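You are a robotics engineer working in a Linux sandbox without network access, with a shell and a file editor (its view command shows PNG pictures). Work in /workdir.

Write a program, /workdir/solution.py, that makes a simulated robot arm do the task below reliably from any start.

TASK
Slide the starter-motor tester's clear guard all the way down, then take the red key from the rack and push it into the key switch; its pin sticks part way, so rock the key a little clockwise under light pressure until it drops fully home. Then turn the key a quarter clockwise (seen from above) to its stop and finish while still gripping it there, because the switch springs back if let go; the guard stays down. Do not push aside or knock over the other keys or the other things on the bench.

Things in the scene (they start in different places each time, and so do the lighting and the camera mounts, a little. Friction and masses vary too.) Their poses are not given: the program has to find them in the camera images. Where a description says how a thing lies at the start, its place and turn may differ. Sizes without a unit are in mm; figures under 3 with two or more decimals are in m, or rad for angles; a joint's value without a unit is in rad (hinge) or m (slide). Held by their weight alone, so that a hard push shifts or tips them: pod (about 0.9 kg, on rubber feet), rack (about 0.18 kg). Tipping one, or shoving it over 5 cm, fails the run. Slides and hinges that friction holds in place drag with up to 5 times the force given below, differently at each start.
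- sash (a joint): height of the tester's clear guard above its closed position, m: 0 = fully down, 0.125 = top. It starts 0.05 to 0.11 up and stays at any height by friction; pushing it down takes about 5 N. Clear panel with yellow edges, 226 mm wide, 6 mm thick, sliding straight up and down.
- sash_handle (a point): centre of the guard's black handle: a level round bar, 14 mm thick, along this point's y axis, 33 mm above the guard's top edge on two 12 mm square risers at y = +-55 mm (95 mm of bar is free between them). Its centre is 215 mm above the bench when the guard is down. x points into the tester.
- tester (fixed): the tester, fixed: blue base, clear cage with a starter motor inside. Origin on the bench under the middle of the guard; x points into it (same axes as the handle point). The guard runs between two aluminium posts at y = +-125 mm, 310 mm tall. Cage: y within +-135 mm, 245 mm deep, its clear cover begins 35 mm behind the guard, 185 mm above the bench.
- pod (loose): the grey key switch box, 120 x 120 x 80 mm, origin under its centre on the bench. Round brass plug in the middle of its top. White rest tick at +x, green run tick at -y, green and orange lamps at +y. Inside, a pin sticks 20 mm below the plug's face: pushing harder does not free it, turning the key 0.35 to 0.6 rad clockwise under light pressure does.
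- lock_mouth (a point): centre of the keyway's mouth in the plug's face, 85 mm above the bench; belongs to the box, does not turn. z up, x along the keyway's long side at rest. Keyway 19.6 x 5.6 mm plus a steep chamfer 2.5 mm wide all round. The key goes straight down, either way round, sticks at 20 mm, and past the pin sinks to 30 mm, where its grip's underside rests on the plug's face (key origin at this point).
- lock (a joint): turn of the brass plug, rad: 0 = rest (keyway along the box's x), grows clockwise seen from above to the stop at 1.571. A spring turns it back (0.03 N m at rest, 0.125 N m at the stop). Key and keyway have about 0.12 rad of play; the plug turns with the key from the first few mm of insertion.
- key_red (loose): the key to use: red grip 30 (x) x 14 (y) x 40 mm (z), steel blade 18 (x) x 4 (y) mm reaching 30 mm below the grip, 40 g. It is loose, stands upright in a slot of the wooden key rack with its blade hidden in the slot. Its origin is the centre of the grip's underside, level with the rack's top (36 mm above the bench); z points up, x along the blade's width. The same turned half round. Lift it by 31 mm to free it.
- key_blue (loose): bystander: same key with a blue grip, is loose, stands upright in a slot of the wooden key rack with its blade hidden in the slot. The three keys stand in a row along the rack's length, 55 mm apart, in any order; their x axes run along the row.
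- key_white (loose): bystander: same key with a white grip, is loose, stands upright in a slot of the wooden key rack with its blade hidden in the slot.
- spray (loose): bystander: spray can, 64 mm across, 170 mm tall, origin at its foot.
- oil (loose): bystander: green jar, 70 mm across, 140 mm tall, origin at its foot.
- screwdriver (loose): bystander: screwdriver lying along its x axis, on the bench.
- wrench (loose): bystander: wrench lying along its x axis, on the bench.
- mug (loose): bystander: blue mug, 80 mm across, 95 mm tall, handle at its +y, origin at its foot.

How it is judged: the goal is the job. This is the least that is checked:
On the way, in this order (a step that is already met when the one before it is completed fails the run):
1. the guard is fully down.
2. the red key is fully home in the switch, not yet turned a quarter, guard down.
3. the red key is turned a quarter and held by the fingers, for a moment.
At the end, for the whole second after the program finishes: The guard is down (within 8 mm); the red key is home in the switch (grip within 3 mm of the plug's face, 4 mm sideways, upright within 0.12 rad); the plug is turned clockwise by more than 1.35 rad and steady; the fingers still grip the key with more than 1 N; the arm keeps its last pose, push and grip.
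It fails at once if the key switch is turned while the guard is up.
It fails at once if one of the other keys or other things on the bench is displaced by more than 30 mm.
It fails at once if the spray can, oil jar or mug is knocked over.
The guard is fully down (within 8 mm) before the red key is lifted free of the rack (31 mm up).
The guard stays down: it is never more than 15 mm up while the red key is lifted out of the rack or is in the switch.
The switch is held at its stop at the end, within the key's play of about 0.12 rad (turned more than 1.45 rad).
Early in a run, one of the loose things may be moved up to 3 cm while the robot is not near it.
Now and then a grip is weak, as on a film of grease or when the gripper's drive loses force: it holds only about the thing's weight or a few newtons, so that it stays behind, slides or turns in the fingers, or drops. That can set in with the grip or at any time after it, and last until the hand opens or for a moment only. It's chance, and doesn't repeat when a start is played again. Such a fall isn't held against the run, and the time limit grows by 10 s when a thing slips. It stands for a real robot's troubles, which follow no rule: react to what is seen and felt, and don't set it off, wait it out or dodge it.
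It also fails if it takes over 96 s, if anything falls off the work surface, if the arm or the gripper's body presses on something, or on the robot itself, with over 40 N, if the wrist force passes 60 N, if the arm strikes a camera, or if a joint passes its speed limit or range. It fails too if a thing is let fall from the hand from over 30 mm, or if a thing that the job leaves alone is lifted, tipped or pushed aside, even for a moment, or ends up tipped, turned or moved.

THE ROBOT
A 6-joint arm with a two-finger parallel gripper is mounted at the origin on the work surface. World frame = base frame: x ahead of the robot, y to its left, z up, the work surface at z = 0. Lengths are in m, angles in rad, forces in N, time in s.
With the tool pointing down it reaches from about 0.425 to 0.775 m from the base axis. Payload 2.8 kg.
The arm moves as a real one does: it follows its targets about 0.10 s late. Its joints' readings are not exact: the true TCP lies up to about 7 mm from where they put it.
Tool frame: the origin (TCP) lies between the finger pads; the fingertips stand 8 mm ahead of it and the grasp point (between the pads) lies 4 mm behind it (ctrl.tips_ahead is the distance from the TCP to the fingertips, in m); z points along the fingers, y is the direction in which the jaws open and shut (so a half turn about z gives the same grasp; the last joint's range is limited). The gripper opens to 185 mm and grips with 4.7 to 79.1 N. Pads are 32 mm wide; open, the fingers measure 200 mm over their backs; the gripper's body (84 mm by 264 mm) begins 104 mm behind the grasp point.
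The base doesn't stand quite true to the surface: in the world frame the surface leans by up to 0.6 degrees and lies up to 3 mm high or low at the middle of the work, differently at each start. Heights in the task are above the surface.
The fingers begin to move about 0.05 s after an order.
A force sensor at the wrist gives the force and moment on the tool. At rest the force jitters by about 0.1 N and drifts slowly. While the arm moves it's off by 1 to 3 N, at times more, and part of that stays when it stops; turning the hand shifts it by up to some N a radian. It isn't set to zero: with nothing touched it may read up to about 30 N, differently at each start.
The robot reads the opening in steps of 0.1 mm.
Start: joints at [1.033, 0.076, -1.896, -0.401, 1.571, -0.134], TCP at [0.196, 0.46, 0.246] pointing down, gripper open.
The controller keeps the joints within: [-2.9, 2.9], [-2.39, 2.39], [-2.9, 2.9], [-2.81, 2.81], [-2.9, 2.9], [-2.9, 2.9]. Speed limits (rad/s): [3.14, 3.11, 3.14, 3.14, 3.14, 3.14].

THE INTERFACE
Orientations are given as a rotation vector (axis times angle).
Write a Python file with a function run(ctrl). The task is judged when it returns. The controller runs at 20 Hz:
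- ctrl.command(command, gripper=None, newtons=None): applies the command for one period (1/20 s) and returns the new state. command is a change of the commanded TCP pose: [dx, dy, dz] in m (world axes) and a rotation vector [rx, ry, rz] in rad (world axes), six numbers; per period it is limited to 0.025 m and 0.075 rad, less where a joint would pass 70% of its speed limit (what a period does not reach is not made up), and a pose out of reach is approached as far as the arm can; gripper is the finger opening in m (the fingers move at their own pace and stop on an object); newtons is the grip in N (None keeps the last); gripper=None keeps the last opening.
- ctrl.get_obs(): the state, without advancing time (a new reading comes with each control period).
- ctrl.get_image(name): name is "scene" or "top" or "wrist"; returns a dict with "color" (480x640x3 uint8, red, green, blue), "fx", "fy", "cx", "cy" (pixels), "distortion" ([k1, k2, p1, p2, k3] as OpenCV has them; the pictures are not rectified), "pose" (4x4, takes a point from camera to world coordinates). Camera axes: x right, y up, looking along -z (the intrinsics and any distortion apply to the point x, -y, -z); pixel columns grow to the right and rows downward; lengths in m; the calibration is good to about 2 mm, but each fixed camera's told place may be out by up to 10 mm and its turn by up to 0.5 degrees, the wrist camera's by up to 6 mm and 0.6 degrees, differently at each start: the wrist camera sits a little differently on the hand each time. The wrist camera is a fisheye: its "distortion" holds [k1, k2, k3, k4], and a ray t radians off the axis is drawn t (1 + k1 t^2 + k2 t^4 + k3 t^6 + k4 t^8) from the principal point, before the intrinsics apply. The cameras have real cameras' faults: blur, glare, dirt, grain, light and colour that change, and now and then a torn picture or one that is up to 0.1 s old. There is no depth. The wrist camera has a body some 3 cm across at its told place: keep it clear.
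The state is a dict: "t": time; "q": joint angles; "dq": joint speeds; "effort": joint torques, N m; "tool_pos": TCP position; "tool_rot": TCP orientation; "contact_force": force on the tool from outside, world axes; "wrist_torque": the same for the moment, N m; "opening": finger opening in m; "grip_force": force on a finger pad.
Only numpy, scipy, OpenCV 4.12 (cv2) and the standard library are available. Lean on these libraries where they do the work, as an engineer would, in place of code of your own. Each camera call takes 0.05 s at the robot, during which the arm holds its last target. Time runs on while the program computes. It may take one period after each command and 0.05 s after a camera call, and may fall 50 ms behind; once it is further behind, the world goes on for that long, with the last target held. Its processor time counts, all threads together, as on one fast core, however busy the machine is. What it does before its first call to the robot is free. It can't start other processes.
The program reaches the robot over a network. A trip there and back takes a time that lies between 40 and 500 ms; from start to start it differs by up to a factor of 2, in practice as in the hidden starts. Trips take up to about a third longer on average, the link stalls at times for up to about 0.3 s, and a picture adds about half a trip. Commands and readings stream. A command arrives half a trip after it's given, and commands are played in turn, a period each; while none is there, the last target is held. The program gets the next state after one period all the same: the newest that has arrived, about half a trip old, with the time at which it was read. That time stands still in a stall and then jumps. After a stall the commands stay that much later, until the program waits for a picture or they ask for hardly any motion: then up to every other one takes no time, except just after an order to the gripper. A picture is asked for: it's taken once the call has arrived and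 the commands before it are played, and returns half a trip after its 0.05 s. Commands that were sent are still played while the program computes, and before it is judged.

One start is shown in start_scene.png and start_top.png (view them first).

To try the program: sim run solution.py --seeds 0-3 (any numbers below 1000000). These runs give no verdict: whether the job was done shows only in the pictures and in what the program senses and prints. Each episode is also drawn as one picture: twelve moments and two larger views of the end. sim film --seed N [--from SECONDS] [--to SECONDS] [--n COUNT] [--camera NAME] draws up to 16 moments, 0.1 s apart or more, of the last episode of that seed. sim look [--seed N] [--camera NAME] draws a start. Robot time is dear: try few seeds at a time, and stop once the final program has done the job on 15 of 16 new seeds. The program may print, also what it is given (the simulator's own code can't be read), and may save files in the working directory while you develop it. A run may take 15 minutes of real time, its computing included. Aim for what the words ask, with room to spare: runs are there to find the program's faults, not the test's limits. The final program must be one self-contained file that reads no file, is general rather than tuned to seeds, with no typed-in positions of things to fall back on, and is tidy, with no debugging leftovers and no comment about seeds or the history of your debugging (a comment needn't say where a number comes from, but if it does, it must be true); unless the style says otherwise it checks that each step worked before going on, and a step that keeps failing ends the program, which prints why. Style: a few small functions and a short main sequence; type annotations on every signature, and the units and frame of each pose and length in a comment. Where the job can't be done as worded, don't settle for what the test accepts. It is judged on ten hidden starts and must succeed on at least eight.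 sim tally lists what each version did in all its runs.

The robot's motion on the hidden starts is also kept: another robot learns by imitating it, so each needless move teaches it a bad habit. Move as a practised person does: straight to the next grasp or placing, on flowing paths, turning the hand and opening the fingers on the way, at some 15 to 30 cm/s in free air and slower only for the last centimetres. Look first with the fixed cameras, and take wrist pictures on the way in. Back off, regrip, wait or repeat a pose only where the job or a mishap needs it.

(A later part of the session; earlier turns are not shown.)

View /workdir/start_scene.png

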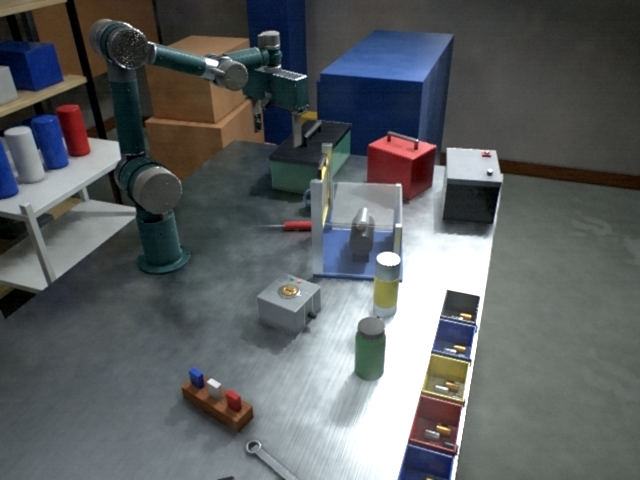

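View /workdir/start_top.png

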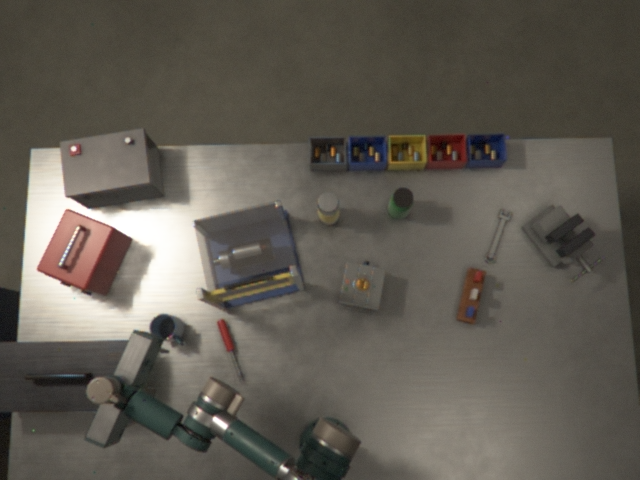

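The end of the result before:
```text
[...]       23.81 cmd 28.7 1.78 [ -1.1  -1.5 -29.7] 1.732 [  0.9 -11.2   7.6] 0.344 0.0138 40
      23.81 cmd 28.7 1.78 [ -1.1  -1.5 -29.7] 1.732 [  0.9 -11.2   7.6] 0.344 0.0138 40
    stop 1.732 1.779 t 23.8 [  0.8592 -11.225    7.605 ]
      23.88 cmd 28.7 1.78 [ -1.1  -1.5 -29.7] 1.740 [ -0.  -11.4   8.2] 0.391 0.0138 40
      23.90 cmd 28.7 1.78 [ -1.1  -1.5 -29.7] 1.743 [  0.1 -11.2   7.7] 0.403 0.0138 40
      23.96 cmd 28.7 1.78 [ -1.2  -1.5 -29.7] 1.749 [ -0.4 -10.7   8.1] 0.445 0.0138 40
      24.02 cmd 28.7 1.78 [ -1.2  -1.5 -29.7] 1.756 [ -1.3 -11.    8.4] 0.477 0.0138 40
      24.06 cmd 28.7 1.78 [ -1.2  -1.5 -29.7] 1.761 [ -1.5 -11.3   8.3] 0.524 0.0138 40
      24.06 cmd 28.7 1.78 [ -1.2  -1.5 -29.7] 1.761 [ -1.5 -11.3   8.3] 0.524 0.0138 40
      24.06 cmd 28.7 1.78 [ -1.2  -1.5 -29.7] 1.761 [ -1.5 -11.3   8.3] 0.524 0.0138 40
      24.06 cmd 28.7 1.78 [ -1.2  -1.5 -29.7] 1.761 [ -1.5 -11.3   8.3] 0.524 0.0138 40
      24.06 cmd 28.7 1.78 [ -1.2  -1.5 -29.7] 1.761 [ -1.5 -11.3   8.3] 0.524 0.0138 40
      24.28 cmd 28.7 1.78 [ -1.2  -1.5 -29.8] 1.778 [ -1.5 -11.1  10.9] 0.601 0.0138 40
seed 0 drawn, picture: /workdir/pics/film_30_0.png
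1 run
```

View /workdir/pics/film_30_0.png

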